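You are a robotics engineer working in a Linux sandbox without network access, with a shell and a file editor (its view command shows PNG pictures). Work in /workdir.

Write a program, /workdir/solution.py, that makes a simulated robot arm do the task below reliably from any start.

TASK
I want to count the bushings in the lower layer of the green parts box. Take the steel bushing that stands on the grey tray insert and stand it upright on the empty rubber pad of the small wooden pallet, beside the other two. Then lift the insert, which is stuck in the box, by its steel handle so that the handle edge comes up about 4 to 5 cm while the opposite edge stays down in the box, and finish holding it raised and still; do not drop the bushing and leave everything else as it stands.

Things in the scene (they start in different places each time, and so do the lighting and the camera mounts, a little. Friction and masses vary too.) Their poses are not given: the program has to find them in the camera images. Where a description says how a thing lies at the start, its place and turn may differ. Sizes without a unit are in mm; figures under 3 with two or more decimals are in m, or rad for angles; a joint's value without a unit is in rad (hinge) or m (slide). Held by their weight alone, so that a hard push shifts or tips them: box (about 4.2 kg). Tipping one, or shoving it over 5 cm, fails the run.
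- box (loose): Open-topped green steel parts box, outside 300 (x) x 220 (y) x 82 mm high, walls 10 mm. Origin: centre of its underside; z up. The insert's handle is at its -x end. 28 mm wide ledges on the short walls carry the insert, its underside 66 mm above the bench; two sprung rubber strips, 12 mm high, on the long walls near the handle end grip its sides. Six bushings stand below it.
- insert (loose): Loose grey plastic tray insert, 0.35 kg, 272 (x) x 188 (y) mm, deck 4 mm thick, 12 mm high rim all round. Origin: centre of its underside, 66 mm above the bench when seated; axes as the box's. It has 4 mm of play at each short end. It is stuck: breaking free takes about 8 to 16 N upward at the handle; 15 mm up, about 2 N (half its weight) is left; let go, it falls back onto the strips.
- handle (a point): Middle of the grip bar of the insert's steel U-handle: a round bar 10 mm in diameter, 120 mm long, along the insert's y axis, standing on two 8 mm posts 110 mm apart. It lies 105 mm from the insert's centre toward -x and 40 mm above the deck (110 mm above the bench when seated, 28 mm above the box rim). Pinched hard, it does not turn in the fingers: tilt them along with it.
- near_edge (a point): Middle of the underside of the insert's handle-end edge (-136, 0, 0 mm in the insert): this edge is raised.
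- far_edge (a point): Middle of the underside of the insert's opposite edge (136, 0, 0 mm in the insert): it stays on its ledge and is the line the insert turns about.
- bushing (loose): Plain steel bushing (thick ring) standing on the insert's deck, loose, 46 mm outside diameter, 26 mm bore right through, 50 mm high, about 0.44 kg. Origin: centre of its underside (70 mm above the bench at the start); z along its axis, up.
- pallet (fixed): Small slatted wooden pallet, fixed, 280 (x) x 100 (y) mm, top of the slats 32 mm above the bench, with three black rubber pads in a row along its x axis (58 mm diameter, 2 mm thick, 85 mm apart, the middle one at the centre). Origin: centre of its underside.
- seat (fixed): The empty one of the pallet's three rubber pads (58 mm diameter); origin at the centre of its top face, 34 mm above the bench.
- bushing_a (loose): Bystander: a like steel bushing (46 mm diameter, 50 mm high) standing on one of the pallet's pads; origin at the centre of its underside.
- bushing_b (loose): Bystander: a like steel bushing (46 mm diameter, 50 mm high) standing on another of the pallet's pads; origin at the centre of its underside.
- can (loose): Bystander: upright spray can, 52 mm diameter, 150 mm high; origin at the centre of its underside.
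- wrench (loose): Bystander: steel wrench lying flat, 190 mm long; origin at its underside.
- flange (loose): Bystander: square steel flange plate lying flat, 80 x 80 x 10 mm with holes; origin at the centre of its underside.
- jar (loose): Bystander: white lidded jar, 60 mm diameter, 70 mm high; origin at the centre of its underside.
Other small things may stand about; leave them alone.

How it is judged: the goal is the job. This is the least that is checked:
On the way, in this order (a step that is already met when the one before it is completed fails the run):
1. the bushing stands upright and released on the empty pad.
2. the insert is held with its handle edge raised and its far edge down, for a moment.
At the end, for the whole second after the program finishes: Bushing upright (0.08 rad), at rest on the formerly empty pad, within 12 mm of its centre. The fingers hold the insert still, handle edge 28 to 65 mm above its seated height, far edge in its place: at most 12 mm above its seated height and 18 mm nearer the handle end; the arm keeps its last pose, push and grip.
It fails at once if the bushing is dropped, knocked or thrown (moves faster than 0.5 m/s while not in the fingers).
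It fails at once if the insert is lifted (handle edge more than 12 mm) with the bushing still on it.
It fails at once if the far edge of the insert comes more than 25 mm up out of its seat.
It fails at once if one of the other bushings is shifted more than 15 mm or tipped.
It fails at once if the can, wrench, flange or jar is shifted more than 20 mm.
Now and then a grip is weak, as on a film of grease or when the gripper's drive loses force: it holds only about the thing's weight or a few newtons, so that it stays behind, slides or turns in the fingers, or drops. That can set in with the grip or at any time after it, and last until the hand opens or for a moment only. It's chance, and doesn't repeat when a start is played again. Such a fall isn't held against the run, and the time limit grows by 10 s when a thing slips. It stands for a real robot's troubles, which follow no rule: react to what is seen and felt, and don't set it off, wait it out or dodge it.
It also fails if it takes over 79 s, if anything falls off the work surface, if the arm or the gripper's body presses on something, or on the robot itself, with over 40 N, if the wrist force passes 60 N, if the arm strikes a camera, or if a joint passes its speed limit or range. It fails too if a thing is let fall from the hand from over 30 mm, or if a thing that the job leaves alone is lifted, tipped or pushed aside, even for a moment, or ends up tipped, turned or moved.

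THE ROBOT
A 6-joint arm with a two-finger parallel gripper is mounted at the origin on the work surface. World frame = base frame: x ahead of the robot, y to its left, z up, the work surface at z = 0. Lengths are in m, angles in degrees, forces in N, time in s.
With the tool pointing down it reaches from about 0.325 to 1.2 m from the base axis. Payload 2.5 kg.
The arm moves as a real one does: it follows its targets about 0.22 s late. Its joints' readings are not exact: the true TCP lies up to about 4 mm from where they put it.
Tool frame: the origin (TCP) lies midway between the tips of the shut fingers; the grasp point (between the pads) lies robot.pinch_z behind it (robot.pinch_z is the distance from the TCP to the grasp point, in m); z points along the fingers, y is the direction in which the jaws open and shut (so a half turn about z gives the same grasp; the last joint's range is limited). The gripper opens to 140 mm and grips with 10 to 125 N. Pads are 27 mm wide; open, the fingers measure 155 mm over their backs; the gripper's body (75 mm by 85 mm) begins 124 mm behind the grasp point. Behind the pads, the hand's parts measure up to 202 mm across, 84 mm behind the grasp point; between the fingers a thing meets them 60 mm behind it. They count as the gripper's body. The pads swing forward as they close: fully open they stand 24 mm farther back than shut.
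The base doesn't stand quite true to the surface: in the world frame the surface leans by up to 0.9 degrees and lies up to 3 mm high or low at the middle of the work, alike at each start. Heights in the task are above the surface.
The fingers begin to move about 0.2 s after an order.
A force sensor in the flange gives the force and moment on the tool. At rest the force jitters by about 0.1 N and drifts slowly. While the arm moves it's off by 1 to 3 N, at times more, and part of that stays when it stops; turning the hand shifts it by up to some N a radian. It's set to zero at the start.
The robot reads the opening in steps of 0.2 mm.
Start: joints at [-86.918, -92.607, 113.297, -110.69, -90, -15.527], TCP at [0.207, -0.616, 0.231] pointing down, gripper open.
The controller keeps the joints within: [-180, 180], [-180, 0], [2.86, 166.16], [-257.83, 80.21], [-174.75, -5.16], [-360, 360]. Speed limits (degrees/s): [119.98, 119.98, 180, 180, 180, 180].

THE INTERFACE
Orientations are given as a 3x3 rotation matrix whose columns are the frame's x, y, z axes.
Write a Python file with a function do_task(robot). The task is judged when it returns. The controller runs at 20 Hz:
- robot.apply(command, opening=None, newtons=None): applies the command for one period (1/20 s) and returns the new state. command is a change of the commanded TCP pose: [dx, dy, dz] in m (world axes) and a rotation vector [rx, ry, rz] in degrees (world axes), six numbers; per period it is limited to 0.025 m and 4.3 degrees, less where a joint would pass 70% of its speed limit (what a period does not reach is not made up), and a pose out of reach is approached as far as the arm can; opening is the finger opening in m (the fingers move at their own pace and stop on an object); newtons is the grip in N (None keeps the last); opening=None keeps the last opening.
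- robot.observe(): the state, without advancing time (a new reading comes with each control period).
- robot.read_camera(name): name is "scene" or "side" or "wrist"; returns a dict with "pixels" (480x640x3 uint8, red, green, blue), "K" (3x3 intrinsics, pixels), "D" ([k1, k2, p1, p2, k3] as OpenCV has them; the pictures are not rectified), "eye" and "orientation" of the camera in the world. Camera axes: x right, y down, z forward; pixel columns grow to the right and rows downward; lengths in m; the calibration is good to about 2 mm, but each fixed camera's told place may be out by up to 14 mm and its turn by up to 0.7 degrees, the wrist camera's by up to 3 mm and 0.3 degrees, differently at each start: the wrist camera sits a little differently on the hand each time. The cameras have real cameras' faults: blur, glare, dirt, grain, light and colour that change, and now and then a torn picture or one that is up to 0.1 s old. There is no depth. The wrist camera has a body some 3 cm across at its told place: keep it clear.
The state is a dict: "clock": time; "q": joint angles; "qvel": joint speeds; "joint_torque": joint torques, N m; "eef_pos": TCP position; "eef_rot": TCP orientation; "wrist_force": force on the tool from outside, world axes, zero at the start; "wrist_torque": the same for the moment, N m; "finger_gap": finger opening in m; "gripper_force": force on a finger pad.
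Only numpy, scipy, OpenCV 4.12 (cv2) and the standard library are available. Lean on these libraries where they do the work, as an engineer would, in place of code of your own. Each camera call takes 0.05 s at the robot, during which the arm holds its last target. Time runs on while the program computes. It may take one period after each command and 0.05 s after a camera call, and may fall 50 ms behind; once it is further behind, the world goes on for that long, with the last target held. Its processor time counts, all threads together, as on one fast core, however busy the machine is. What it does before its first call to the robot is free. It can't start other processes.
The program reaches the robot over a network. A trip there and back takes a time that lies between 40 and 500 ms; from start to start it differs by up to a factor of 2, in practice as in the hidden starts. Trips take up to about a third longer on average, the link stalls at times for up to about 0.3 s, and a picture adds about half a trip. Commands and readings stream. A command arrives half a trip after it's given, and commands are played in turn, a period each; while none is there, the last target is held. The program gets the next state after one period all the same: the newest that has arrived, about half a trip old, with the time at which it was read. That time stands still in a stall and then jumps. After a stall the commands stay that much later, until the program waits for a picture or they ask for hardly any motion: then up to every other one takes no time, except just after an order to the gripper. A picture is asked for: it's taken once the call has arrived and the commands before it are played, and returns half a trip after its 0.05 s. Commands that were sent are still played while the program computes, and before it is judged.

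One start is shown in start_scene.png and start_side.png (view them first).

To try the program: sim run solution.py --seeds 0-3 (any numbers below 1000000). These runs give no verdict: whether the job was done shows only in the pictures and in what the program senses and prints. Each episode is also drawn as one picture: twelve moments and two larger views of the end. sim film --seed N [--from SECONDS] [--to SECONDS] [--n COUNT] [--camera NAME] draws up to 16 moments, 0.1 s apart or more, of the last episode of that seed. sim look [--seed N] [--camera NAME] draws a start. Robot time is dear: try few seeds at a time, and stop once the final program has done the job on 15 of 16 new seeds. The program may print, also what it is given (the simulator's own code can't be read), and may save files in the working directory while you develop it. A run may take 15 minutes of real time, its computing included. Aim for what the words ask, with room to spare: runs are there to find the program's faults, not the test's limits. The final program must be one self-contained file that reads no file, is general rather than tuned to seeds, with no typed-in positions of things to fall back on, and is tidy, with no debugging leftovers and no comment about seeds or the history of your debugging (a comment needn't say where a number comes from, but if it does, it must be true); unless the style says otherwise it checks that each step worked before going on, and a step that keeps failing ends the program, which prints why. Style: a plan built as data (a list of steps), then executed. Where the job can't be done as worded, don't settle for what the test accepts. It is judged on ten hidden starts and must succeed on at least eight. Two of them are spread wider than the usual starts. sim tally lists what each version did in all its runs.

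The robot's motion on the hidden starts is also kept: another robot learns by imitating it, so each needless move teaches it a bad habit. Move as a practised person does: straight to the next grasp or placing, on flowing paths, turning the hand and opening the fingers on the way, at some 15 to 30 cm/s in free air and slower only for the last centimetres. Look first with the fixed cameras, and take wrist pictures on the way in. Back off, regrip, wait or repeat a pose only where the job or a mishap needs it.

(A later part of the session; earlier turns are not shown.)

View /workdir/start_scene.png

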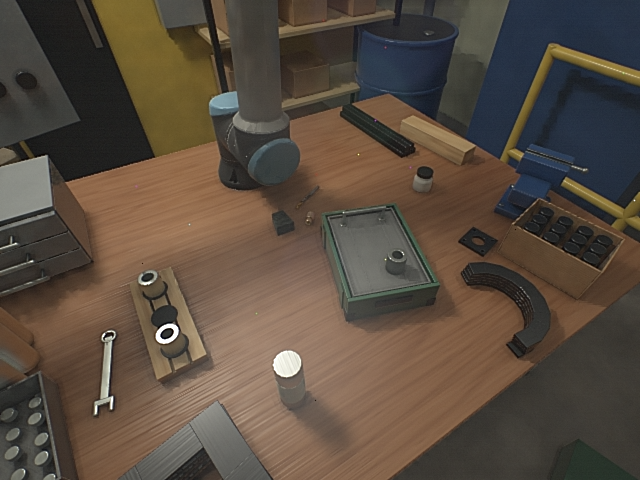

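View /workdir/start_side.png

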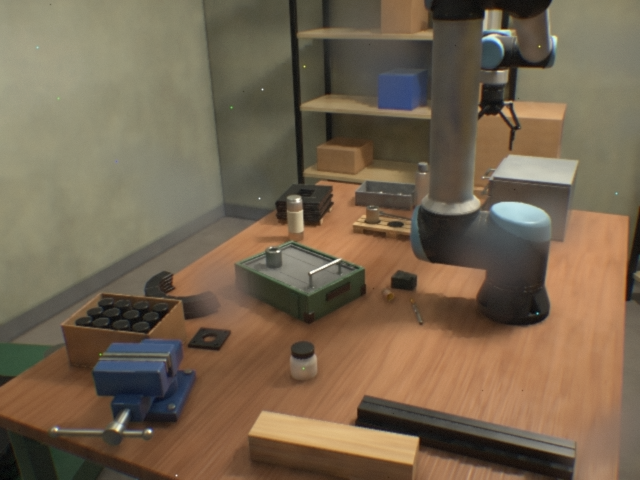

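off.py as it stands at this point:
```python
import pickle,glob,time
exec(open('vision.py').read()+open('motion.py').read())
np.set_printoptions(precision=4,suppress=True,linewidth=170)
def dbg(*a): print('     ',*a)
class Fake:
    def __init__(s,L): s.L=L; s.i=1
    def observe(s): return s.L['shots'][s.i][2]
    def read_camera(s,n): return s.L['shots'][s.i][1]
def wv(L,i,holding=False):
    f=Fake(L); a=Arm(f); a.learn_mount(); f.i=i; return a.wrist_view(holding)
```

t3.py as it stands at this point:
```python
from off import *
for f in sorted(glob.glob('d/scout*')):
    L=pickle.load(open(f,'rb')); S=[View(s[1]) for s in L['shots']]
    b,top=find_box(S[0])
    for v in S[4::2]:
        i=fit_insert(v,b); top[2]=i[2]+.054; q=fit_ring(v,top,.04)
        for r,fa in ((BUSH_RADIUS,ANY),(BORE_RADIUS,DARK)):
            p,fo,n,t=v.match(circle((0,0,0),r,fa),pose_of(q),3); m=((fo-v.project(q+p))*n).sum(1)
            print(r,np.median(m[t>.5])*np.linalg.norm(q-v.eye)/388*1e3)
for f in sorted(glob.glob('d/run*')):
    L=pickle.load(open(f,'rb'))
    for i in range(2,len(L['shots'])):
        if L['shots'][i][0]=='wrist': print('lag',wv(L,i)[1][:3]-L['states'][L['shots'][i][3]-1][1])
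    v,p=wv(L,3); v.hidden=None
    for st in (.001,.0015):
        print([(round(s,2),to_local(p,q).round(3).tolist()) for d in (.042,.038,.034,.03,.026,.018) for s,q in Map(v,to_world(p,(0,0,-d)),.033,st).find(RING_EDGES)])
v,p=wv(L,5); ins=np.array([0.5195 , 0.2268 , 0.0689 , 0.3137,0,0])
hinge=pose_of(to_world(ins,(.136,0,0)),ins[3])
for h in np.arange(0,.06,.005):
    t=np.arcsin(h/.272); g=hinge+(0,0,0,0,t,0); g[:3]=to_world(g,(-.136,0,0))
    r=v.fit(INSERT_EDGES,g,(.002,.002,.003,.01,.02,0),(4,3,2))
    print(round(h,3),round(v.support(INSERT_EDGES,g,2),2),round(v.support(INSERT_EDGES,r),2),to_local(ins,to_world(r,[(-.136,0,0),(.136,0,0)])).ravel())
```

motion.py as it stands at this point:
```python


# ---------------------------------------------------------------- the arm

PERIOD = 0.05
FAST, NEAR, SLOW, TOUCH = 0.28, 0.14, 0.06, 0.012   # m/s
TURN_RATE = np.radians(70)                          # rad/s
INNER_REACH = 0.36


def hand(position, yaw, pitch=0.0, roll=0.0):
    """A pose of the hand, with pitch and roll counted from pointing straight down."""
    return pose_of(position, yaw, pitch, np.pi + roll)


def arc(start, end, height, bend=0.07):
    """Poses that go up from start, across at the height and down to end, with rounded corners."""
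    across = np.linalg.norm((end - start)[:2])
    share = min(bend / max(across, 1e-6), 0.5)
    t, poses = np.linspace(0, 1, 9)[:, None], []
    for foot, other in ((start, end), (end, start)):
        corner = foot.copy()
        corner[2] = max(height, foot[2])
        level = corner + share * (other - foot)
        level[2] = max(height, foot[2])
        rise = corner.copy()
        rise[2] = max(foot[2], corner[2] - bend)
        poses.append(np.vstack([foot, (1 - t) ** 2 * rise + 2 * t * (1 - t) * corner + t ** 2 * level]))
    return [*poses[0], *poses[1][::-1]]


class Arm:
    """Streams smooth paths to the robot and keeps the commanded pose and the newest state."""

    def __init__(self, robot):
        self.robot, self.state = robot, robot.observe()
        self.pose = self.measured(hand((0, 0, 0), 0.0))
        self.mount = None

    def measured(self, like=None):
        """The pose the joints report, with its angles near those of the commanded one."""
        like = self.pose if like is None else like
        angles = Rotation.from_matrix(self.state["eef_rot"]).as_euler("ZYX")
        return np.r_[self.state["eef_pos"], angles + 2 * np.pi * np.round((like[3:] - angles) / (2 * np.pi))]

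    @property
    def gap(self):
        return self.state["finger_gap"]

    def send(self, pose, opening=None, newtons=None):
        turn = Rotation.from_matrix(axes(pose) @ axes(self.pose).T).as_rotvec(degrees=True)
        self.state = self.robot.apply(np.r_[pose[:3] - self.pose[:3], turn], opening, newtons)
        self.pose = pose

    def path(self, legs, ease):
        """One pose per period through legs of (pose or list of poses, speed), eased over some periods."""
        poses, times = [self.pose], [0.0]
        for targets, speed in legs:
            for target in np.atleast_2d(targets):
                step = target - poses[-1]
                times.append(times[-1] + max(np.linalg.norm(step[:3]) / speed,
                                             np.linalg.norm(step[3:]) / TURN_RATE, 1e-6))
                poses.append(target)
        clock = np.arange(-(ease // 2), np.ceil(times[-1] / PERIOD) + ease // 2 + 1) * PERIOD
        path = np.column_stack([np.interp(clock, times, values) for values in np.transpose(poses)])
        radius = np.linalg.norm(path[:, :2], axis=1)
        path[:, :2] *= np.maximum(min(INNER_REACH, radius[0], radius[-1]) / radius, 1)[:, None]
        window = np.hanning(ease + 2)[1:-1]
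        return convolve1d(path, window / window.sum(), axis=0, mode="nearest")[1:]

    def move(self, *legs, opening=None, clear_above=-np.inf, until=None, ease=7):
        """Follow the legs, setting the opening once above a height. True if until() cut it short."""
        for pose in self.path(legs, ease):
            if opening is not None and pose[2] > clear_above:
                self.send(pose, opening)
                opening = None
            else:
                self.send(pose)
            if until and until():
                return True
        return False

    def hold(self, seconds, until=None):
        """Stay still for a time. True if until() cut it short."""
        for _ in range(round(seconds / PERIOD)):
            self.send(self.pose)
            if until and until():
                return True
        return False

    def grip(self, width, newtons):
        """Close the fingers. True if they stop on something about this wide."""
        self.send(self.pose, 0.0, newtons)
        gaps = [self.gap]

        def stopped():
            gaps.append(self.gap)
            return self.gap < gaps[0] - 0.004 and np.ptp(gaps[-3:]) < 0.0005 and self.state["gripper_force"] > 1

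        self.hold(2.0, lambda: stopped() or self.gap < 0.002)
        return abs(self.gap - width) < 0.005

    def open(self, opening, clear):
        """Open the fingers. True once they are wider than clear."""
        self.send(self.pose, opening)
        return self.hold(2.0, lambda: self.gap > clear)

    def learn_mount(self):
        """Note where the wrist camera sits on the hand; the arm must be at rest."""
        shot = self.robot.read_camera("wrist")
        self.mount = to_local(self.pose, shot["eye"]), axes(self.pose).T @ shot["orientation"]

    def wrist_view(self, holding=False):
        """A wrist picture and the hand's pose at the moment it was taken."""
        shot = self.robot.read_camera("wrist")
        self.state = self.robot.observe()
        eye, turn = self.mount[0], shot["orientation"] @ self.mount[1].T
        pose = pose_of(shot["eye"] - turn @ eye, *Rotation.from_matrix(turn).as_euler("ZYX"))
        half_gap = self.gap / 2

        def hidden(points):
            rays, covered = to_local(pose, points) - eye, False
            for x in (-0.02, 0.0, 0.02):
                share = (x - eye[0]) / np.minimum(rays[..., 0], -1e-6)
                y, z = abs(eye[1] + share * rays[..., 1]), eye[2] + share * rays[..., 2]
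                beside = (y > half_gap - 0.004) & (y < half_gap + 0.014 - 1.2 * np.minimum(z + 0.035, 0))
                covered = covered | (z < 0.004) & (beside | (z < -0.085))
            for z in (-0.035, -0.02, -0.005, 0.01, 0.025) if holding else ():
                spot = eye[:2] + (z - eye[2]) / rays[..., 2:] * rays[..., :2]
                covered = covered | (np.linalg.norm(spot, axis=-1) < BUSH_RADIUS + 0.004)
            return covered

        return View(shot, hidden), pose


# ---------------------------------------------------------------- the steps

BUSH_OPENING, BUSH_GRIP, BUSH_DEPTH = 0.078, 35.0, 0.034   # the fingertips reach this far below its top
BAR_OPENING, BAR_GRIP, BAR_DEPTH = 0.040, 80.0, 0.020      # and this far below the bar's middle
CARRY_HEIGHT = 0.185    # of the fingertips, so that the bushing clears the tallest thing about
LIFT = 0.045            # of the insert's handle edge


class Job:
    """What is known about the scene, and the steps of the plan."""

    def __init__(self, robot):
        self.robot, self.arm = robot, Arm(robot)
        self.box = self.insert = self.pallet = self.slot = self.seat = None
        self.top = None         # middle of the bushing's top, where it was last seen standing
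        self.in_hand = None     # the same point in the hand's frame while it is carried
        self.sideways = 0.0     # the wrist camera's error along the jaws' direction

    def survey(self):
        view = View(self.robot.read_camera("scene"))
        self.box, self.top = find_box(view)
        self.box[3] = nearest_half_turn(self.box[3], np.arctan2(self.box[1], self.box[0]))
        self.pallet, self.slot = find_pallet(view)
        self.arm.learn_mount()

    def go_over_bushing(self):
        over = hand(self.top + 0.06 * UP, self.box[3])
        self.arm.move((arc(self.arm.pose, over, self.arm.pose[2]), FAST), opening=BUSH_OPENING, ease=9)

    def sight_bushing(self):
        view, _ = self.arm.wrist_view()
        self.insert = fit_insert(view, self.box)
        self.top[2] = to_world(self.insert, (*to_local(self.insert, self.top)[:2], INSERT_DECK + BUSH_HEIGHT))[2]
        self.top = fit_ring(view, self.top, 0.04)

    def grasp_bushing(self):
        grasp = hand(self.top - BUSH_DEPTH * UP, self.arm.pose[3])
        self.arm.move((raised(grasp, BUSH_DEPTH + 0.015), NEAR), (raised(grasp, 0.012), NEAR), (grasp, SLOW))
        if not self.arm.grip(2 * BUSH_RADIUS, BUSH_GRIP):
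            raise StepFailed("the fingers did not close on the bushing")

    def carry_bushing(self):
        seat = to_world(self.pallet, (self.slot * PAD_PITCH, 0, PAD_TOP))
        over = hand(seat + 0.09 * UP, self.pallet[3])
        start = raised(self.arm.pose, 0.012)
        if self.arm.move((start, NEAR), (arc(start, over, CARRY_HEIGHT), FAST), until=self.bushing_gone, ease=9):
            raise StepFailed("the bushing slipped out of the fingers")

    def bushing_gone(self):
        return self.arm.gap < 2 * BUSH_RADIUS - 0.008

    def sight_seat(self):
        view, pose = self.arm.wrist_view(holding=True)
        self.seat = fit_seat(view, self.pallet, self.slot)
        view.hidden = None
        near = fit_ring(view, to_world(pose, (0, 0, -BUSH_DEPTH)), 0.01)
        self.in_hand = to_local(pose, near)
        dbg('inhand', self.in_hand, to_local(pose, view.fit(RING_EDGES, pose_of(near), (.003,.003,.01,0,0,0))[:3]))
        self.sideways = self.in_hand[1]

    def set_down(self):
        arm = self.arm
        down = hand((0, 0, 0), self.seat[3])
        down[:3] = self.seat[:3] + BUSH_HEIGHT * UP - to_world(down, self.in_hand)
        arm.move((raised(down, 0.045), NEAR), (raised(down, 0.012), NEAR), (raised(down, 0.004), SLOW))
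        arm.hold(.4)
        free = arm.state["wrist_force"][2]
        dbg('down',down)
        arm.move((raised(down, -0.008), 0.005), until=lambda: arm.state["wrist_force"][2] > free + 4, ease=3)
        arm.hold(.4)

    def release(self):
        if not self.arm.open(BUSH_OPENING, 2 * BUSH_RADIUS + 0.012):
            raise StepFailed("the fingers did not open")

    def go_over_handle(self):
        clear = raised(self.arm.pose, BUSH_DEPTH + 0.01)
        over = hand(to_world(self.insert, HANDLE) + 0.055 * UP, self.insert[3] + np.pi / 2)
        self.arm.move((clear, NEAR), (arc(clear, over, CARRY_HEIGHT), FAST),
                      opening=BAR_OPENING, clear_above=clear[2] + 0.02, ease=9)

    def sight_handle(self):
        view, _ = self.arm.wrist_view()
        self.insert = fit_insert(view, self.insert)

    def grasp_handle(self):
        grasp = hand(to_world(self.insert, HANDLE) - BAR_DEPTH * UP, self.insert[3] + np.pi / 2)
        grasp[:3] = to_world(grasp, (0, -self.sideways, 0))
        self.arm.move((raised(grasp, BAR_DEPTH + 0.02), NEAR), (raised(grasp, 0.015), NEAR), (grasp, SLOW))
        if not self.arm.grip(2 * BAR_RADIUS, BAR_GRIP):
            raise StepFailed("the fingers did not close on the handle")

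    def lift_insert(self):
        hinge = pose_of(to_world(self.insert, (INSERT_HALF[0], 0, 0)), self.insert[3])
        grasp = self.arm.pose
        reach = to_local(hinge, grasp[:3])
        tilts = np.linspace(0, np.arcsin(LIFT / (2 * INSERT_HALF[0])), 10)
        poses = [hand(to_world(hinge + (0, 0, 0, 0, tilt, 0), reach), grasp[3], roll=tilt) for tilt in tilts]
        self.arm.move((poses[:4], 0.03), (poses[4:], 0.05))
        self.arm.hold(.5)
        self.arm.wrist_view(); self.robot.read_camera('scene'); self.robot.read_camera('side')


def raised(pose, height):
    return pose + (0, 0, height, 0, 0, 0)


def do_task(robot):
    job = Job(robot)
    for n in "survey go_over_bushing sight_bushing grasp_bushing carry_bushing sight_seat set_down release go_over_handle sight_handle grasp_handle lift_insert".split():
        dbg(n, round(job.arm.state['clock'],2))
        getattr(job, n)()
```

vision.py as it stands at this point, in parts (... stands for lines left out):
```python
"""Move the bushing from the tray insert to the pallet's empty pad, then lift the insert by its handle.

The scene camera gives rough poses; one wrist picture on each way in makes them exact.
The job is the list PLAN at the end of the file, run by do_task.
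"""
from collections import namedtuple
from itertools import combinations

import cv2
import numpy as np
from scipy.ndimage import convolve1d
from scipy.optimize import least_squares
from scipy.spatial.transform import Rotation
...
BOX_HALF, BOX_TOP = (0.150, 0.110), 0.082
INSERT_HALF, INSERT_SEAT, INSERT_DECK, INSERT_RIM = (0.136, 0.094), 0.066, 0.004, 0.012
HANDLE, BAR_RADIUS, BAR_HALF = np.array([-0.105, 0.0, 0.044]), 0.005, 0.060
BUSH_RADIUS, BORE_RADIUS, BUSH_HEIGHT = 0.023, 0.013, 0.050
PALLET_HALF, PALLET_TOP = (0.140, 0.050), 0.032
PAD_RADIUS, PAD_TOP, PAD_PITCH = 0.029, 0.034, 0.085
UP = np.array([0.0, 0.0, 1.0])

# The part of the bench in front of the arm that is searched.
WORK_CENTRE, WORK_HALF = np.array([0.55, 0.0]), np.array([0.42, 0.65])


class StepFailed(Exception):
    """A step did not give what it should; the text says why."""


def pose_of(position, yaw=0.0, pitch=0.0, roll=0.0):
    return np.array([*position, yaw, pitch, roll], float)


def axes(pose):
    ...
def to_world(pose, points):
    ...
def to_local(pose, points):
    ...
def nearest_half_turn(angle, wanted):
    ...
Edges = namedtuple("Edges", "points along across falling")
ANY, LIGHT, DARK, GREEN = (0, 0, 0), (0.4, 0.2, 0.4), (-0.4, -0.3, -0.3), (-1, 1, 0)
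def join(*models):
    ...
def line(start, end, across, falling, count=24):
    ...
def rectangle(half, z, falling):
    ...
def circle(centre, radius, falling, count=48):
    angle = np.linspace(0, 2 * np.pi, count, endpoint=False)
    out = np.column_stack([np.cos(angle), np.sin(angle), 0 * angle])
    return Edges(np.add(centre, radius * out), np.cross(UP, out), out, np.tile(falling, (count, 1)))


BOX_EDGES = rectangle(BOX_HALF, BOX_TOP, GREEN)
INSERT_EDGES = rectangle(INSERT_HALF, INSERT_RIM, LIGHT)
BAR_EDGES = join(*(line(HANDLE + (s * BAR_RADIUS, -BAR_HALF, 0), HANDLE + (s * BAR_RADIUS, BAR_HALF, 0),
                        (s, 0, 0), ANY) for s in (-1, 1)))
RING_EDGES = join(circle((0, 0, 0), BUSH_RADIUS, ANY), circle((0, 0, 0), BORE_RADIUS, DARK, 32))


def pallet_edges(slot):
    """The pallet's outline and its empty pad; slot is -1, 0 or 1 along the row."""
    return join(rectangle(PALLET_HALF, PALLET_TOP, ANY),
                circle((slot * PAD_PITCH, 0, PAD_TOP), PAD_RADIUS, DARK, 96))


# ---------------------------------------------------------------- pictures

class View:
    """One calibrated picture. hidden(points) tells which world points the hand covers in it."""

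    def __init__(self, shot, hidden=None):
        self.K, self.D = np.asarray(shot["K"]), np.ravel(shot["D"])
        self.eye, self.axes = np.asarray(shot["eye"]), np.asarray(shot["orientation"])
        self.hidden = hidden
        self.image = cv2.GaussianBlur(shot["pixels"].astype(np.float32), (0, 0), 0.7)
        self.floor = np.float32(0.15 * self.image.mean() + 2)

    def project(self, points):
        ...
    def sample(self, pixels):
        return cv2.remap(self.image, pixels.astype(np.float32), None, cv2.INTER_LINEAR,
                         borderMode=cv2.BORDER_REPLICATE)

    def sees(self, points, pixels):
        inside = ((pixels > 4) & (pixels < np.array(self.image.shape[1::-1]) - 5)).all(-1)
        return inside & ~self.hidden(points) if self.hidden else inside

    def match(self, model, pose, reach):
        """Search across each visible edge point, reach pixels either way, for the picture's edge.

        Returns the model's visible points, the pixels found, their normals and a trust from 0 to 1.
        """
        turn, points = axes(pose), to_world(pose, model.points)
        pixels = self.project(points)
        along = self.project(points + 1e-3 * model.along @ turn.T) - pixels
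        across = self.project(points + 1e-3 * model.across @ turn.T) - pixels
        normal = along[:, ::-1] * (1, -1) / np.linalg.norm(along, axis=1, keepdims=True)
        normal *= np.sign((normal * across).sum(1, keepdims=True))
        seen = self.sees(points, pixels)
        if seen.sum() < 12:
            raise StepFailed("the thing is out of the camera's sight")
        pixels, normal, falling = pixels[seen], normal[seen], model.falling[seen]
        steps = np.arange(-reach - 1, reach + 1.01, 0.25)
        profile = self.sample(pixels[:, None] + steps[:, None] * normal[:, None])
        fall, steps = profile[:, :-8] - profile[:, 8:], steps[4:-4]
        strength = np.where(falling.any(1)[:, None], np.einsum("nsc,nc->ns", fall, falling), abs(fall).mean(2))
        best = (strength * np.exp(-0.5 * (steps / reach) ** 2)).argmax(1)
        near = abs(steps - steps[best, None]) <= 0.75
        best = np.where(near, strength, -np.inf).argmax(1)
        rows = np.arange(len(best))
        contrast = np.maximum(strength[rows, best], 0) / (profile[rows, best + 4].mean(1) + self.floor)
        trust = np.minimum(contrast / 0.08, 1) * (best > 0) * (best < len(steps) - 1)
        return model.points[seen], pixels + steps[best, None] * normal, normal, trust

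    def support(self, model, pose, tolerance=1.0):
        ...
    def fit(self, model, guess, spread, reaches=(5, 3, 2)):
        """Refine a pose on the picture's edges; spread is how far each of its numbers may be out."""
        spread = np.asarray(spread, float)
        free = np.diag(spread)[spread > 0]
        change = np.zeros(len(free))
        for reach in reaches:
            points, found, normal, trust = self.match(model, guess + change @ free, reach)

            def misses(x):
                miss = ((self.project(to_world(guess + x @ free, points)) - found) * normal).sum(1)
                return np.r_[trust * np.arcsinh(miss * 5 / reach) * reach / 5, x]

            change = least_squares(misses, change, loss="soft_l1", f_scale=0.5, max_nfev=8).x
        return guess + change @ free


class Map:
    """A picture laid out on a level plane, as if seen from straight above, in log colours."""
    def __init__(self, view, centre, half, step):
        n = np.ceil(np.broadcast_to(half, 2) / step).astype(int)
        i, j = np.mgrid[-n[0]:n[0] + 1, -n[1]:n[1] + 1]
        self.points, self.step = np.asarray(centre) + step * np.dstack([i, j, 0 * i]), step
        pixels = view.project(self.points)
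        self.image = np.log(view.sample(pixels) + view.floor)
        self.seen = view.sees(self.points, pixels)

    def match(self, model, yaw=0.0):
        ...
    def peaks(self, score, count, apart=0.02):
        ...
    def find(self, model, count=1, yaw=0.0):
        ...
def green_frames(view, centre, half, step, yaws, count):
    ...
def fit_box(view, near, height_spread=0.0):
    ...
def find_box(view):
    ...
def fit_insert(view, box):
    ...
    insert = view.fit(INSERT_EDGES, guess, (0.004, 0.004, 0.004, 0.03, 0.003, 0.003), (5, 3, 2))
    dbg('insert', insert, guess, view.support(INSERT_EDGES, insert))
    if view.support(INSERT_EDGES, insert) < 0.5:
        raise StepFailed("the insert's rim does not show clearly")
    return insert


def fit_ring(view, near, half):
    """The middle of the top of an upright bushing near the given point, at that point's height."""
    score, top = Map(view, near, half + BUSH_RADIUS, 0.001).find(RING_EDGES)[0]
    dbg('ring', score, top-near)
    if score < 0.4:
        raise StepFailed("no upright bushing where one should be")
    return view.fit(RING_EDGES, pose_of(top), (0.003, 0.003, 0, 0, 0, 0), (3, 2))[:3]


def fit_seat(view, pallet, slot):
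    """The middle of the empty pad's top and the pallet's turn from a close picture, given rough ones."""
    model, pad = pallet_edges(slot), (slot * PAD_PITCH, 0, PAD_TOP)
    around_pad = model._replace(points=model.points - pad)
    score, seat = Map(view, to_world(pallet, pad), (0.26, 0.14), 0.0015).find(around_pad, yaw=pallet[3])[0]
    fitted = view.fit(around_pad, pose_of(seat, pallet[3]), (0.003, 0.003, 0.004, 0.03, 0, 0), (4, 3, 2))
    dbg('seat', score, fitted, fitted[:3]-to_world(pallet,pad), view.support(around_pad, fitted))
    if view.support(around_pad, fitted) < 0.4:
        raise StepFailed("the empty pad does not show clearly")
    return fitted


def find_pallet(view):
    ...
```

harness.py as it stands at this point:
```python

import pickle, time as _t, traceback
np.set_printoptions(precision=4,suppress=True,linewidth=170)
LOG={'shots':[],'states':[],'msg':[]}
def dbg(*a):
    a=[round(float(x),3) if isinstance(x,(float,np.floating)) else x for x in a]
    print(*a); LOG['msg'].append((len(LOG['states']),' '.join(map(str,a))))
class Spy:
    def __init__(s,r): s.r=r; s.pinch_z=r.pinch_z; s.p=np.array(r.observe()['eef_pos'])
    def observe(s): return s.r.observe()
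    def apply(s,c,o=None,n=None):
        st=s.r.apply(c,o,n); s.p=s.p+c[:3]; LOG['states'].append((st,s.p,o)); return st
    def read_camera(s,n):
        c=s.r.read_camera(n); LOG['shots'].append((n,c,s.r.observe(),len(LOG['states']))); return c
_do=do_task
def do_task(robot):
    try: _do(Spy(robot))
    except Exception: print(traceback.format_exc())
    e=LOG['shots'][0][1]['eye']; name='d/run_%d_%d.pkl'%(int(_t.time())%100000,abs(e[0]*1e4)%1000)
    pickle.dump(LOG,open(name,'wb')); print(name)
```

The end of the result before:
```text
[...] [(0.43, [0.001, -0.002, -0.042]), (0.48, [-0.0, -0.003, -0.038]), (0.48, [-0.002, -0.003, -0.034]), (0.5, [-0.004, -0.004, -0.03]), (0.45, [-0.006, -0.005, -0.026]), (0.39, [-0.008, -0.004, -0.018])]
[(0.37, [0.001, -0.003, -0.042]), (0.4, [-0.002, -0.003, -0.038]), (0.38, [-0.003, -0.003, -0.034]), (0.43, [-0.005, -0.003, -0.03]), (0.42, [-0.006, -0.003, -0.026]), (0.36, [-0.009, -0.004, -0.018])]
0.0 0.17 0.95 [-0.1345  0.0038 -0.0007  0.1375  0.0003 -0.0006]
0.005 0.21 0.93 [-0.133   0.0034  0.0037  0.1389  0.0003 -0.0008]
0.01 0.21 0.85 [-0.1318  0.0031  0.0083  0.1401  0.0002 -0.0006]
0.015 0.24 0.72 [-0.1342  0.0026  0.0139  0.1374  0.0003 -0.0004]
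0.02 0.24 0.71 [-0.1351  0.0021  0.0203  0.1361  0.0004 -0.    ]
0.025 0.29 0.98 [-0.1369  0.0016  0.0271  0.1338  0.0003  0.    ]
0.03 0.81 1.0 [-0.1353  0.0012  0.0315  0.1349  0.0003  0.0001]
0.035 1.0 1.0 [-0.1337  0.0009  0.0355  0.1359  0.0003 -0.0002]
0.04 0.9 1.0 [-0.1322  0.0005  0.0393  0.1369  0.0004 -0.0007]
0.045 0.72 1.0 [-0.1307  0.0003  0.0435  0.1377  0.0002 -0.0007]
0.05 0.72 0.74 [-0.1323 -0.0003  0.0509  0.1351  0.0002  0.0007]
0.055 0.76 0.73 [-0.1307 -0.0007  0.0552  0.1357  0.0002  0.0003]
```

```bash
cd /workdir; python3 - <<'E'
s=open('motion.py').read()
s=s.replace('''                beside = (y > half_gap - 0.004) & (y < half_gap + 0.014 - 1.2 * np.minimum(z + 0.035, 0))
                covered = covered | (z < 0.004) & (beside | (z < -0.085))
''','''                outer = half_gap + 0.013 + np.clip(-0.045 - z, 0, 0.036)
                covered = covered | (z < 0.002) & (y < np.maximum(outer, 0.066 * (z < -0.09))) & (
                    (y > half_gap - 0.003) | (z < -0.1))
''')
open('motion.py','w').write(s)
s=open('vision.py').read()
s=s.replace('''RING_EDGES = join(circle((0, 0, 0), BUSH_RADIUS, ANY), circle((0, 0, 0), BORE_RADIUS, DARK, 32))''','''RING_EDGES = join(circle((0, 0, 0), BUSH_RADIUS - 0.001, ANY, 64),      # the top face, less its chamfers
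                  circle((0, 0, 0), BORE_RADIUS + 0.0004, DARK, 48))''')
open('vision.py','w').write(s)
E
cat > t3.py <<'E'
from off import *
for f in sorted(glob.glob('d/run*')):
    L=pickle.load(open(f,'rb'))
    v,p=wv(L,3); v.hidden=None
    for st in (.001,):
        print([(round(s,2),to_local(p,q).round(3).tolist()) for d in (.042,.038,.034,.03,.026,.018) for s,q in Map(v,to_world(p,(0,0,-d)),.033,st).find(RING_EDGES)])
ims=[]
for i in (2,3,4,5):
    v,p=wv(L,i,i==3); u,w=np.meshgrid(np.arange(640),np.arange(480))
    r=np.dstack([(u-v.K[0,2])/388,(w-v.K[1,2])/388,u*0+1])@v.axes.T*.33+v.eye
    im=L['shots'][i][1]['pixels'].copy(); im[v.hidden(r),0]=200; ims.append(im)
cv2.imwrite('o.png',np.vstack([np.hstack(ims[:2]),np.hstack(ims[2:])])[...,::-1])
fit_insert(wv(L,2)[0],np.array([0.5195 , 0.2268 , 0.0689 , 0.3137,0,0]))
ins=fit_insert(wv(L,4)[0],np.array([0.5195 , 0.2268 , 0.0689 , 0.3137,0,0]))
v,p=wv(L,5)
hinge=pose_of(to_world(ins,(.136,0,0)),ins[3])
for h in np.arange(0,.06,.005):
    t=np.arcsin(h/.272); g=hinge+(0,0,0,0,t,0); g[:3]=to_world(g,(-.136,0,0))
    r=v.fit(INSERT_EDGES,g,(.002,.002,.003,.01,.02,0),(4,3,2))
    print(round(h,3),round(v.support(INSERT_EDGES,g,2),2),round(v.support(INSERT_EDGES,r),2),to_local(ins,to_world(r,[(-.136,0,0),(.136,0,0)])).ravel())
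E
python3 t3.py
```

View /workdir/o.png

```text
[(0.35, [0.004, 0.001, -0.042]), (0.4, [0.002, 0.001, -0.038]), (0.43, [0.001, 0.001, -0.034]), (0.44, [-0.0, 0.0, -0.03]), (0.43, [-0.002, 0.0, -0.026]), (0.38, [-0.005, -0.0, -0.018])]
[(0.56, [0.001, -0.002, -0.042]), (0.56, [-0.001, -0.003, -0.038]), (0.55, [-0.002, -0.003, -0.034]), (0.51, [-0.004, -0.004, -0.03]), (0.43, [-0.005, -0.004, -0.026]), (0.35, [-0.007, -0.004, -0.018])]
      insert [ 0.5192  0.2345  0.0654  0.3168 -0.0001  0.    ] [0.5174 0.2342 0.0643 0.3142 0.     0.    ] 0.9803921568627451
      insert [ 0.5195  0.2267  0.069   0.3131 -0.0002  0.0008] [0.5196 0.2267 0.0681 0.3132 0.     0.    ] 0.9770114942528736
0.0 0.17 0.81 [-0.1339  0.0037 -0.0002  0.138   0.0002  0.0022]
0.005 0.16 0.76 [-0.1339  0.0036  0.0007  0.138   0.0003  0.0022]
0.01 0.15 0.64 [-0.1349  0.0028  0.0109  0.137   0.0002  0.0028]
0.015 0.18 0.59 [-0.1354  0.0022  0.0184  0.1362  0.0001  0.0038]
0.02 0.2 0.64 [-0.1356  0.0018  0.024   0.1357  0.0001  0.0039]
0.025 0.27 0.89 [-0.1346  0.0011  0.0327  0.1357  0.0003  0.0027]
0.03 0.76 0.89 [-0.1342  0.001   0.0339  0.136   0.0002  0.0022]
0.035 0.92 1.0 [-0.1319  0.0005  0.0395  0.1375  0.0004  0.0016]
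0.04 0.91 1.0 [-0.1315  0.0005  0.0408  0.1376  0.0004  0.0012]
0.045 0.76 1.0 [-0.1311  0.0004  0.042   0.1378  0.0004  0.0008]
0.05 0.75 0.72 [-0.1319  0.0002  0.0455  0.1364  0.0003  0.0005]
0.055 0.67 0.62 [-0.1301 -0.0006  0.0546  0.1364  0.0004  0.0001]
```

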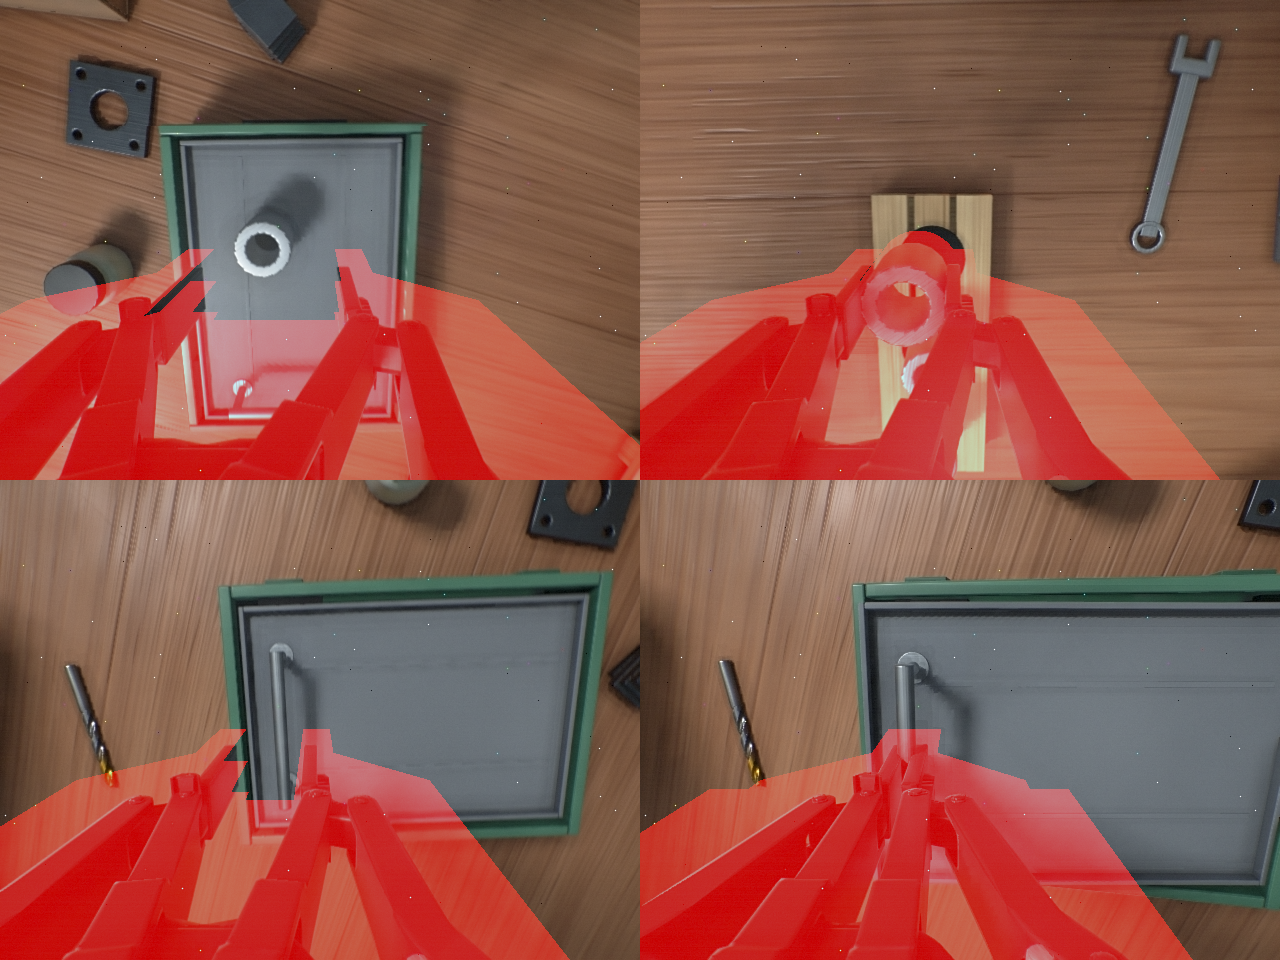

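```bash
cd /workdir; python3 - <<'E'
s=open('vision.py').read()
s=s.replace('''class StepFailed(Exception):
    """A step did not give what it should; the text says why."""
''','''class Unclear(Exception):
    """A picture did not show what it should: the step is worth repeating."""


class Mishap(Exception):
    """A thing is not where the step should have left it: the step's remedy applies."""
''').replace("raise StepFailed","raise Unclear")
s=s.replace('hidden(points) tells which world points the hand covers in it.','hidden marks the pixels that the hand covers.')
s=s.replace('''        self.hidden = hidden
''','''        self.open = np.zeros(shot["pixels"].shape[:2], np.uint8)
        self.open[5:-5, 5:-5] = 1 if hidden is None else hidden[5:-5, 5:-5] == 0
''')
a=s.index('    def sees'); b=s.index('    def match(self, model, pose')
s=s[:a]+'''    def sees(self, pixels):
        grid = pixels.reshape(len(pixels), -1, 2).astype(np.float32)
        return cv2.remap(self.open, grid, None, cv2.INTER_NEAREST).reshape(pixels.shape[:-1]) > 0

'''+s[b:]
s=s.replace("self.sees(points, pixels)","self.sees(pixels)").replace("view.sees(self.points, pixels)","view.sees(pixels)")
s=s.replace("max_nfev=8","max_nfev=12")
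s=s.replace('''def fit_ring(''','''def hinged(seated, rise):
    """The insert's pose when it is turned about its far edge until the handle edge has risen so far."""
    far_edge = (INSERT_HALF[0], 0, 0)
    pose = pose_of(to_world(seated, far_edge), seated[3], seated[4] + np.arcsin(rise / (2 * INSERT_HALF[0])))
    return pose_of(to_world(pose, np.negative(far_edge)), *pose[3:])


def edge_rises(seated, insert):
    """How far the handle edge and the far edge stand above their seated places."""
    edges = [(-INSERT_HALF[0], 0, 0), (INSERT_HALF[0], 0, 0)]
    return (to_world(insert, edges) - to_world(seated, edges))[:, 2]


def fit_raised_insert(view, seated, rises):
    """The insert's pose when its handle edge may be up by any of the rises, the likeliest first."""
    fits = []
    for rise in rises:
        insert = view.fit(INSERT_EDGES, hinged(seated, rise), (0.003, 0.003, 0.004, 0.01, 0.02, 0.003), (5, 3, 2))
        fits.append((view.support(INSERT_EDGES, insert, 0.7), insert))
        dbg('raised', rise, fits[-1][0], edge_rises(seated, insert))
        if fits[-1][0] > 0.92:
            break
    support, insert = max(fits, key=lambda fit: fit[0])
    if support < 0.5:
        raise Unclear("the insert's rim does not show clearly")
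    return insert


def fit_ring(''')
s=s.replace("(0.003, 0.003, 0.004, 0.03, 0, 0), (4, 3, 2))\n    dbg('seat'","(0.003, 0.003, 0, 0.03, 0, 0), (4, 3, 2))\n    dbg('seat'")
open('vision.py','w').write(s)

s=open('motion.py').read()
a=s.index('    def wrist_view'); 
s=s[:a]+'''    def wrist_shot(self):
        """A wrist picture and the hand's pose at the moment it was taken."""
        shot = self.robot.read_camera("wrist")
        self.state = self.robot.observe()
        eye, turn = self.mount[0], shot["orientation"] @ self.mount[1].T
        return shot, pose_of(shot["eye"] - turn @ eye, *Rotation.from_matrix(turn).as_euler("ZYX"))

    def outline(self, holding=False):
        """The pixels of a wrist picture that the hand, and a bushing in it, cover."""
        mask = np.zeros((480, 640), np.uint8)
        left, right = 274 - 880 * self.gap, 270 + 880 * self.gap
        fingers = (np.add([(8, 256), (8, 318), (-28, 372), (-28, 480), (-350, 480), (-135, 312), (-85, 288),
                           (-14, 256)], (left, 0)),
                   np.add([(-8, 256), (24, 256), (48, 302), (102, 310), (205, 480), (-115, 480), (-8, 335)],
                          (right, 0)))
        for finger in fingers:
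            cv2.fillPoly(mask, [finger.astype(np.int32)], 1)
        mask[432:, 100:400] = 1
        if holding:
            cv2.circle(mask, (267, 303), 54, 1, -1)
            cv2.circle(mask, (272, 277), 42, 1, -1)
        return mask

    def wrist_view(self):
        shot, _ = self.wrist_shot()
        return View(shot, self.outline())
'''
s=s.replace('''        self.send(self.pose, 0.0, newtons)''','''        self.send(self.pose, max(width - 0.012, 0.0), newtons)''')
s=s.replace('''        self.hold(2.0, lambda: stopped() or self.gap < 0.002)
        return abs(self.gap - width) < 0.005
''','''        self.hold(2.0, lambda: stopped() or not self.holds(width))
        return self.holds(width) and self.gap < width + 0.006

    def holds(self, width):
        """False once the fingers have closed past a thing of this width, allowing for the pads' give."""
        return self.gap > width - 0.007
''')
s=s.replace("FAST, NEAR, SLOW, TOUCH = 0.28, 0.14, 0.06, 0.012","FAST, NEAR, SLOW, TOUCH = 0.28, 0.14, 0.06, 0.018")
open('arm.py','w').write(s)
E
cat > steps.py <<'E'


# ---------------------------------------------------------------- the steps

BUSH_OPENING, BUSH_DEPTH = 0.078, 0.034   # the fingertips reach this far below the bushing's top
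BAR_OPENING, BAR_DEPTH = 0.040, 0.020     # and this far below the middle of the bar
CARRY_GRIP, BAR_GRIP = 35.0, 55.0
TOUCH_GRIP = 14.0       # light enough for the pads to slide on the bushing once it stands
CARRY_HEIGHT = 0.185    # of the fingertips: the bushing then clears the spray can
LIFT, LIFT_MARGIN = 0.045, 0.007
STRIP_RISE = 0.014      # of the handle edge when the freed insert rests on the rubber strips


def raised(pose, height):
    return pose + (0, 0, height, 0, 0, 0)


def within(pose, half, point, margin=0.0):
    return bool((abs(to_local(pose, point)[:2]) < np.add(half, margin)).all())


class Job:
    """What is known about the scene, and the actions that the plan is made of."""

    def __init__(self, robot):
        self.robot, self.arm = robot, Arm(robot)
        self.box = self.pallet = self.slot = None   # rough, as the scene camera sees them
        self.seated = self.insert = self.seat = None   # exact, as the wrist camera sees them
        self.top = self.grasp_yaw = None   # the bushing's top where it stands, and the turn to take it at
        self.in_hand = None   # that top in the hand's frame while it is carried
        self.lost_at = None   # where to start looking for it after a mishap
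        self.sideways = 0.0   # the wrist camera's error in the jaws' direction
        self.pulled = False   # whether the insert may have left its seat

    def pad(self, slot):
        return to_world(self.pallet, (slot * PAD_PITCH, 0, PAD_TOP))

    def bench_height(self):
        return 0.0 if self.seated is None else self.seated[2] - INSERT_SEAT

    def floor_under(self, point):
        """The height of what a thing stands on at this place."""
        if within(self.box, BOX_HALF, point):
            return self.bench_height() + INSERT_SEAT + INSERT_DECK
        return self.bench_height() + (PAD_TOP if within(self.pallet, PALLET_HALF, point) else 0.0)

    def travel(self, over, height, clear=0.0, **options):
        """Straight up by clear, then in an arc to a pose from which the wrist camera looks."""
        start = raised(self.arm.pose, clear)
        return self.arm.move((start, NEAR), (arc(start, raised(over, 0.012), height), FAST), (over, SLOW),
                             ease=9, **options)

    def descend(self, grasp, depth):
        """Line up while coming down to just above a thing, then go straight down around it."""
        self.arm.move((raised(grasp, depth + 0.012), NEAR), (raised(grasp, 0.010), NEAR), (grasp, SLOW))

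    # Looking first

    def survey(self):
        view = View(self.robot.read_camera("scene"))
        self.box, self.top = find_box(view)
        self.box[3] = self.grasp_yaw = nearest_half_turn(self.box[3], np.arctan2(self.box[1], self.box[0]))
        self.pallet, self.slot = find_pallet(view)
        self.arm.learn_mount()

    # The bushing

    def go_over_bushing(self):
        over = hand(self.top + 0.055 * UP, self.grasp_yaw)
        if np.linalg.norm(over[:3] - self.arm.pose[:3]) > 0.005:
            self.travel(over, max(self.arm.pose[2], over[2] + 0.012), opening=BUSH_OPENING)

    def sight_bushing(self):
        view = self.arm.wrist_view()
        if self.seated is None:
            self.seated = self.insert = fit_insert(view, self.box)
        self.top[2] = self.floor_under(self.top) + BUSH_HEIGHT
        self.top = fit_ring(view, self.top, 0.04)

    def grasp_bushing(self):
        self.lost_at = self.top
        self.descend(hand(self.top - BUSH_DEPTH * UP, self.grasp_yaw), BUSH_DEPTH)
        if not self.arm.grip(2 * BUSH_RADIUS, CARRY_GRIP):
            raise Mishap("the fingers did not close on the bushing")

    def watch_bushing(self):
        """Raises a Mishap, with the fingers told to open, as soon as the bushing has left them."""
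        if not self.arm.holds(2 * BUSH_RADIUS):
            self.lost_at = self.arm.measured()[:3]
            self.arm.send(raised(self.arm.pose, 0.01), BUSH_OPENING)
            raise Mishap("the bushing slipped out of the fingers")

    def carry_bushing(self):
        over = hand(self.pad(self.slot) + 0.085 * UP, self.pallet[3])
        over[:3] = to_world(over, (-0.012, 0, 0))
        self.travel(over, CARRY_HEIGHT, clear=0.015, until=self.watch_bushing)

    def sight_seat(self):
        shot, pose = self.arm.wrist_shot()
        self.watch_bushing()
        self.seat = fit_seat(View(shot, self.arm.outline(holding=True)),
                             raised(self.pallet, self.bench_height()), self.slot)
        self.in_hand = fit_held_ring(View(shot), pose, BUSH_DEPTH)
        self.sideways = self.in_hand[1]

    def set_down(self):
        arm, forces = self.arm, []
        down = hand((0, 0, 0), self.seat[3])
        down[:3] = self.seat[:3] + BUSH_HEIGHT * UP - to_world(down, self.in_hand)
        lowest = self.seat[2] + BUSH_HEIGHT - BUSH_DEPTH - 0.012
        dbg('down', down)

        def touched():
            self.watch_bushing()
            forces.append(arm.state["wrist_force"][2])
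            return len(forces) > 8 and min(forces[-2:]) > np.median(forces) + 4.0

        arm.send(arm.pose, newtons=TOUCH_GRIP)
        arm.move((raised(down, 0.045), 0.1), (raised(down, 0.015), 0.1), (raised(down, 0.003), SLOW),
                 (raised(down, lowest - down[2]), TOUCH), until=touched) or arm.hold(0.5, touched)
        dbg('touch', arm.measured()[2]-down[2], arm.pose[2]-down[2], np.array(forces[-4:]), np.median(forces))
        if forces[-1] < np.median(forces) + 2.0:
            raise Unclear("the bushing has not come to rest on the pad")

    def release_bushing(self):
        self.lost_at = self.seat[:3]
        if not self.arm.open(BUSH_OPENING, 2 * BUSH_RADIUS + 0.004):
            raise Unclear("the fingers did not open")

    def check_bushing(self):
        wanted = self.pad(self.slot) + BUSH_HEIGHT * UP
        view = View(self.robot.read_camera("scene"))
        score, top = Map(view, wanted, 0.05, 0.002).find(RING_EDGES)[0]
        top = view.fit(RING_EDGES, pose_of(top), (0.002, 0.002, 0, 0, 0, 0), (2, 1.5))[:3]
        dbg('check', score, top - wanted)
        if score < 0.45 or np.linalg.norm(top - wanted) > 0.009:
            raise Mishap("the bushing does not stand in the middle of the pad")

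    def find_bushing(self):
        raise Mishap("todo")

    # The insert

    def handle_pose(self, height):
        """The hand square to the insert, its fingertips this far above the middle of the bar."""
        return hand(to_world(self.insert, HANDLE + height * UP), self.insert[3] + np.pi / 2, roll=self.insert[4])

    def go_over_handle(self):
        over = self.handle_pose(0.05)
        if self.pulled:
            self.arm.move((over, NEAR))
        else:
            clear = max(self.seat[2] + BUSH_HEIGHT + 0.01 - self.arm.pose[2], 0)
            self.travel(over, CARRY_HEIGHT, clear, opening=BAR_OPENING, clear_above=self.arm.pose[2] + clear + 0.02)

    def sight_handle(self):
        view = self.arm.wrist_view()
        if self.pulled:
            self.insert = fit_raised_insert(view, self.seated, (0.0, STRIP_RISE, STRIP_RISE / 2, 0.02))
        else:
            self.seated = self.insert = fit_insert(view, self.seated)
        dbg('bar', view.support(BAR_EDGES, self.insert, 3), view.support(BAR_EDGES, self.insert+(0,0,0,np.pi,0,0), 3))

    def grasp_handle(self):
        grasp = self.handle_pose(-BAR_DEPTH)
        grasp[:3] = to_world(grasp, (0, -self.sideways, 0))
        self.descend(grasp, BAR_DEPTH + BAR_RADIUS)
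        self.pulled = True
        if not self.arm.grip(2 * BAR_RADIUS, BAR_GRIP):
            raise Mishap("the fingers did not close on the handle")

    def swing_insert(self, rise, **options):
        """Turn the held insert, and the hand with it, about the far edge."""
        start, grasp = edge_rises(self.seated, self.insert)[0], self.arm.pose
        first = hinged(self.seated, start)
        hold = to_local(first, grasp[:3])
        inserts = [hinged(self.seated, r) for r in np.linspace(start, rise, 10)]
        poses = [np.r_[to_world(insert, hold), grasp[3:5], grasp[5] + insert[4] - first[4]] for insert in inserts]
        self.insert = inserts[-1]
        return self.arm.move((poses[:4], 0.035), (poses[4:], 0.05), **options)

    def watch_handle(self):
        if not self.arm.holds(2 * BAR_RADIUS):
            self.insert = hinged(self.seated, 0.0)
            raise Mishap("the handle slipped out of the fingers")

    def lift_insert(self):
        self.swing_insert(LIFT, until=self.watch_handle)
        self.arm.hold(0.3, self.watch_handle)

    def check_insert(self):
        view = self.arm.wrist_view()
        self.watch_handle()
        self.insert = fit_raised_insert(view, self.seated, LIFT - np.arange(0, 0.03, 0.006))
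        near, far = edge_rises(self.seated, self.insert)
        if near < LIFT - LIFT_MARGIN or far > 0.008:
            raise Mishap(f"the insert has slid in the fingers: edges {1000 * near:.0f} and {1000 * far:.0f} mm up")
        if self.arm.state["gripper_force"] < BAR_GRIP / 2:
            raise Mishap("the grip on the handle has gone weak")
        self.arm.hold(0.1, self.watch_handle)
        print(f"Done: the bushing is on its pad and the insert's handle edge is {1000 * near:.0f} mm up.")

    def put_insert_back(self):
        if self.arm.holds(2 * BAR_RADIUS) and edge_rises(self.seated, self.insert)[0] > STRIP_RISE:
            self.swing_insert(STRIP_RISE)
            self.arm.hold(0.15)
        self.arm.open(BAR_OPENING, 0.025)


# ---------------------------------------------------------------- the plan

# After a Mishap the step's remedy is carried out and the plan resumes at the step named there.
Step = namedtuple("Step", "action remedy resume", defaults=((), None))
FETCH_BUSHING = ([Step(Job.find_bushing)], Job.go_over_bushing)
REGRIP_HANDLE = ([Step(Job.put_insert_back)], Job.go_over_handle)
PLAN = [
    Step(Job.survey),
    Step(Job.go_over_bushing),
    Step(Job.sight_bushing),
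    Step(Job.grasp_bushing, *FETCH_BUSHING),
    Step(Job.carry_bushing, *FETCH_BUSHING),
    Step(Job.sight_seat, *FETCH_BUSHING),
    Step(Job.set_down, *FETCH_BUSHING),
    Step(Job.release_bushing),
    Step(Job.go_over_handle),
    Step(Job.check_bushing, *FETCH_BUSHING),
    Step(Job.sight_handle),
    Step(Job.grasp_handle, *REGRIP_HANDLE),
    Step(Job.lift_insert, *REGRIP_HANDLE),
    Step(Job.check_insert, *REGRIP_HANDLE),
]
TRIES = 4


def do_task(robot):
    job, pending, failures = Job(robot), list(PLAN), Counter()
    while pending:
        step = pending.pop(0)
        name = step.action.__name__.replace("_", " ")
        try:
            dbg('>', name, job.arm.state['clock'])
            step.action(job)
        except (Unclear, Mishap) as trouble:
            failures[name] += 1
            if failures[name] >= TRIES:
                print(f"Stopped: '{name}' failed {TRIES} times: {trouble}.")
                return
            print(f"'{name}' failed: {trouble}.")
            if isinstance(trouble, Mishap) and step.resume:
                pending = step.remedy + PLAN[[s.action for s in PLAN].index(step.resume):]
            else:
                pending.insert(0, step)
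E
python3 - <<'E'
s=open('/workdir/vision.py').read()
s=s.replace("from collections import namedtuple","from collections import Counter, namedtuple")
s=s.replace('''def fit_seat(''','''def fit_held_ring(view, hand_pose, depth):
    """The held bushing's top in the hand's frame: about depth behind the fingertips unless it has slid."""
    found = []
    for slide in np.arange(0, depth, 0.007):
        plan = Map(view, to_world(hand_pose, (0, 0, slide - depth)), 0.032, 0.001)
        score = plan.match(RING_EDGES)
        score[(abs(to_local(hand_pose, plan.points)[..., :2]) > (0.003, 0.006)).any(-1)] = -1
        found.append((score.max() - 3 * slide, plan.points[np.unravel_index(score.argmax(), score.shape)]))
    score, top = max(found, key=lambda f: f[0])
    dbg('held', np.array([f[0] for f in found]))
    if score < 0.3:
        return np.array([0, 0, -depth])
    top = to_local(hand_pose, view.fit(RING_EDGES, pose_of(top), (0.002, 0.002, 0, 0, 0, 0), (3, 2))[:3])
    dbg('held', top)
    return top


def fit_seat(''')
open('/workdir/vision.py','w').write(s)
E
sed -i 's/^    e=LOG/    robot.read_camera; [Spy(robot).read_camera(n) for n in EXTRA]\n    e=LOG/; s/^_do=do_task/_do=do_task; EXTRA=("side","scene")/' harness.py
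cat vision.py arm.py steps.py harness.py > dev.py; sim run dev.py --seeds 0,2,3,4
```

```text
seed 0: stopped at 10.63 s: the force at the wrist passed 60 N (10.63 s, 0.23 s of it while the program computed)
  peaks (forces smoothed over 0.04 s; joint_speed as a share of its limit): {'wrist_N': 62.16, 'joint_speed': 0.3}
  printed:
    > survey 0.0
    > go over bushing 0.0
    > sight bushing 4.258
    insert [ 0.5382  0.1325  0.0691 -0.3394  0.0001  0.0004] [ 0.5382  0.1327  0.0679 -0.3398  0.      0.    ] 1.0
    ring 0.844 [ 0.014 -0.008  0.   ]
    > grasp bushing 4.508
    > carry bushing 6.208
    > sight seat 8.608
    seat 0.508 [ 0.5218 -0.2532  0.0371 -0.1697  0.      0.    ] [ 0.0121 -0.0009  0.    ] 0.785
    held [0.4498 0.4076 0.2307 0.1403 0.1496]
    held [ 0.0006  0.0002 -0.034 ]
    > set down 8.858
    down [ 0.5212 -0.253   0.0531 -0.1697  0.      3.1416]
seed 2: stopped at 10.47 s: the force at the wrist passed 60 N (10.47 s, 0.21 s of it while the program computed)
  peaks (forces smoothed over 0.04 s; joint_speed as a share of its limit): {'wrist_N': 63.04, 'joint_speed': 0.29}
  printed:
    > survey 0.0
    > go over bushing 0.0
    > sight bushing 4.242
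    insert [ 0.5642  0.1227  0.0671 -0.2888 -0.0006 -0.0001] [ 0.5645  0.123   0.066  -0.2915  0.      0.    ] 0.957
    ring 0.811 [ 0.    -0.007  0.   ]
    > grasp bushing 4.492
    > carry bushing 6.142
    > sight seat 8.492
    seat 0.509 [ 0.5305 -0.2619  0.0351  0.0591  0.      0.    ] [-0.0023 -0.0116  0.    ] 0.761
    held [0.4494 0.3428 0.206  0.1035 0.0645]
    held [-0.0001 -0.     -0.034 ]
    > set down 8.725
    down [ 0.5306 -0.2619  0.0511  0.0591  0.      3.1416]
seed 3: stopped at 10.87 s: the force at the wrist passed 60 N (10.87 s, 0.18 s of it while the program computed)
  peaks (forces smoothed over 0.04 s; joint_speed as a share of its limit): {'wrist_N': 63.61, 'joint_speed': 0.31}
  printed:
    > survey 0.0
    > go over bushing 0.0
    > sight bushing 4.158
    insert [0.5737 0.0145 0.0686 0.0558 0.     0.0002] [0.5737 0.0146 0.0676 0.0548 0.     0.    ] 0.947
    ring 0.934 [-0.004  0.003  0.   ]
    > grasp bushing 4.567
    > carry bushing 6.317
    > sight seat 8.8
    seat 0.433 [ 0.4138 -0.2716  0.0366  0.2298  0.      0.    ] [0.0734 0.018  0.    ] 0.575
    held [0.5767 0.4727 0.3404 0.1945 0.1873]
    held [ 0.0002 -0.0007 -0.034 ]
    > set down 9.292
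    down [ 0.4137 -0.2723  0.0526  0.2298  0.      3.1416]
seed 4: stopped at 11.48 s: the force at the wrist passed 60 N (11.48 s, 0.23 s of it while the program computed)
  peaks (forces smoothed over 0.04 s; joint_speed as a share of its limit): {'wrist_N': 62.88, 'joint_speed': 0.34}
  printed:
    > survey 0.0
    > go over bushing 0.0
    > sight bushing 4.533
    insert [ 0.4938  0.217   0.0661 -0.2936  0.0001  0.0004] [ 0.4938  0.2174  0.0654 -0.2967  0.      0.    ] 1.0
    ring 0.924 [ 0.019 -0.004  0.   ]
    > grasp bushing 4.917
    > carry bushing 6.667
    > sight seat 9.567
    seat 0.544 [ 0.4953 -0.288   0.0341 -0.0651  0.      0.    ] [ 0.0987 -0.0058  0.    ] 0.713
    held [0.7797 0.7746 0.4436 0.2937 0.2294]
    held [ 0.0003  0.0004 -0.034 ]
    > set down 9.833
    down [ 0.495  -0.2877  0.0501 -0.0651  0.      3.1416]
seed 0 drawn, picture: /workdir/pics/film_23_0.png
seed 2 drawn, picture: /workdir/pics/film_23_2.png
seed 3 drawn, picture: /workdir/pics/film_23_3.png
seed 4 drawn, picture: /workdir/pics/film_23_4.png
4 run
```

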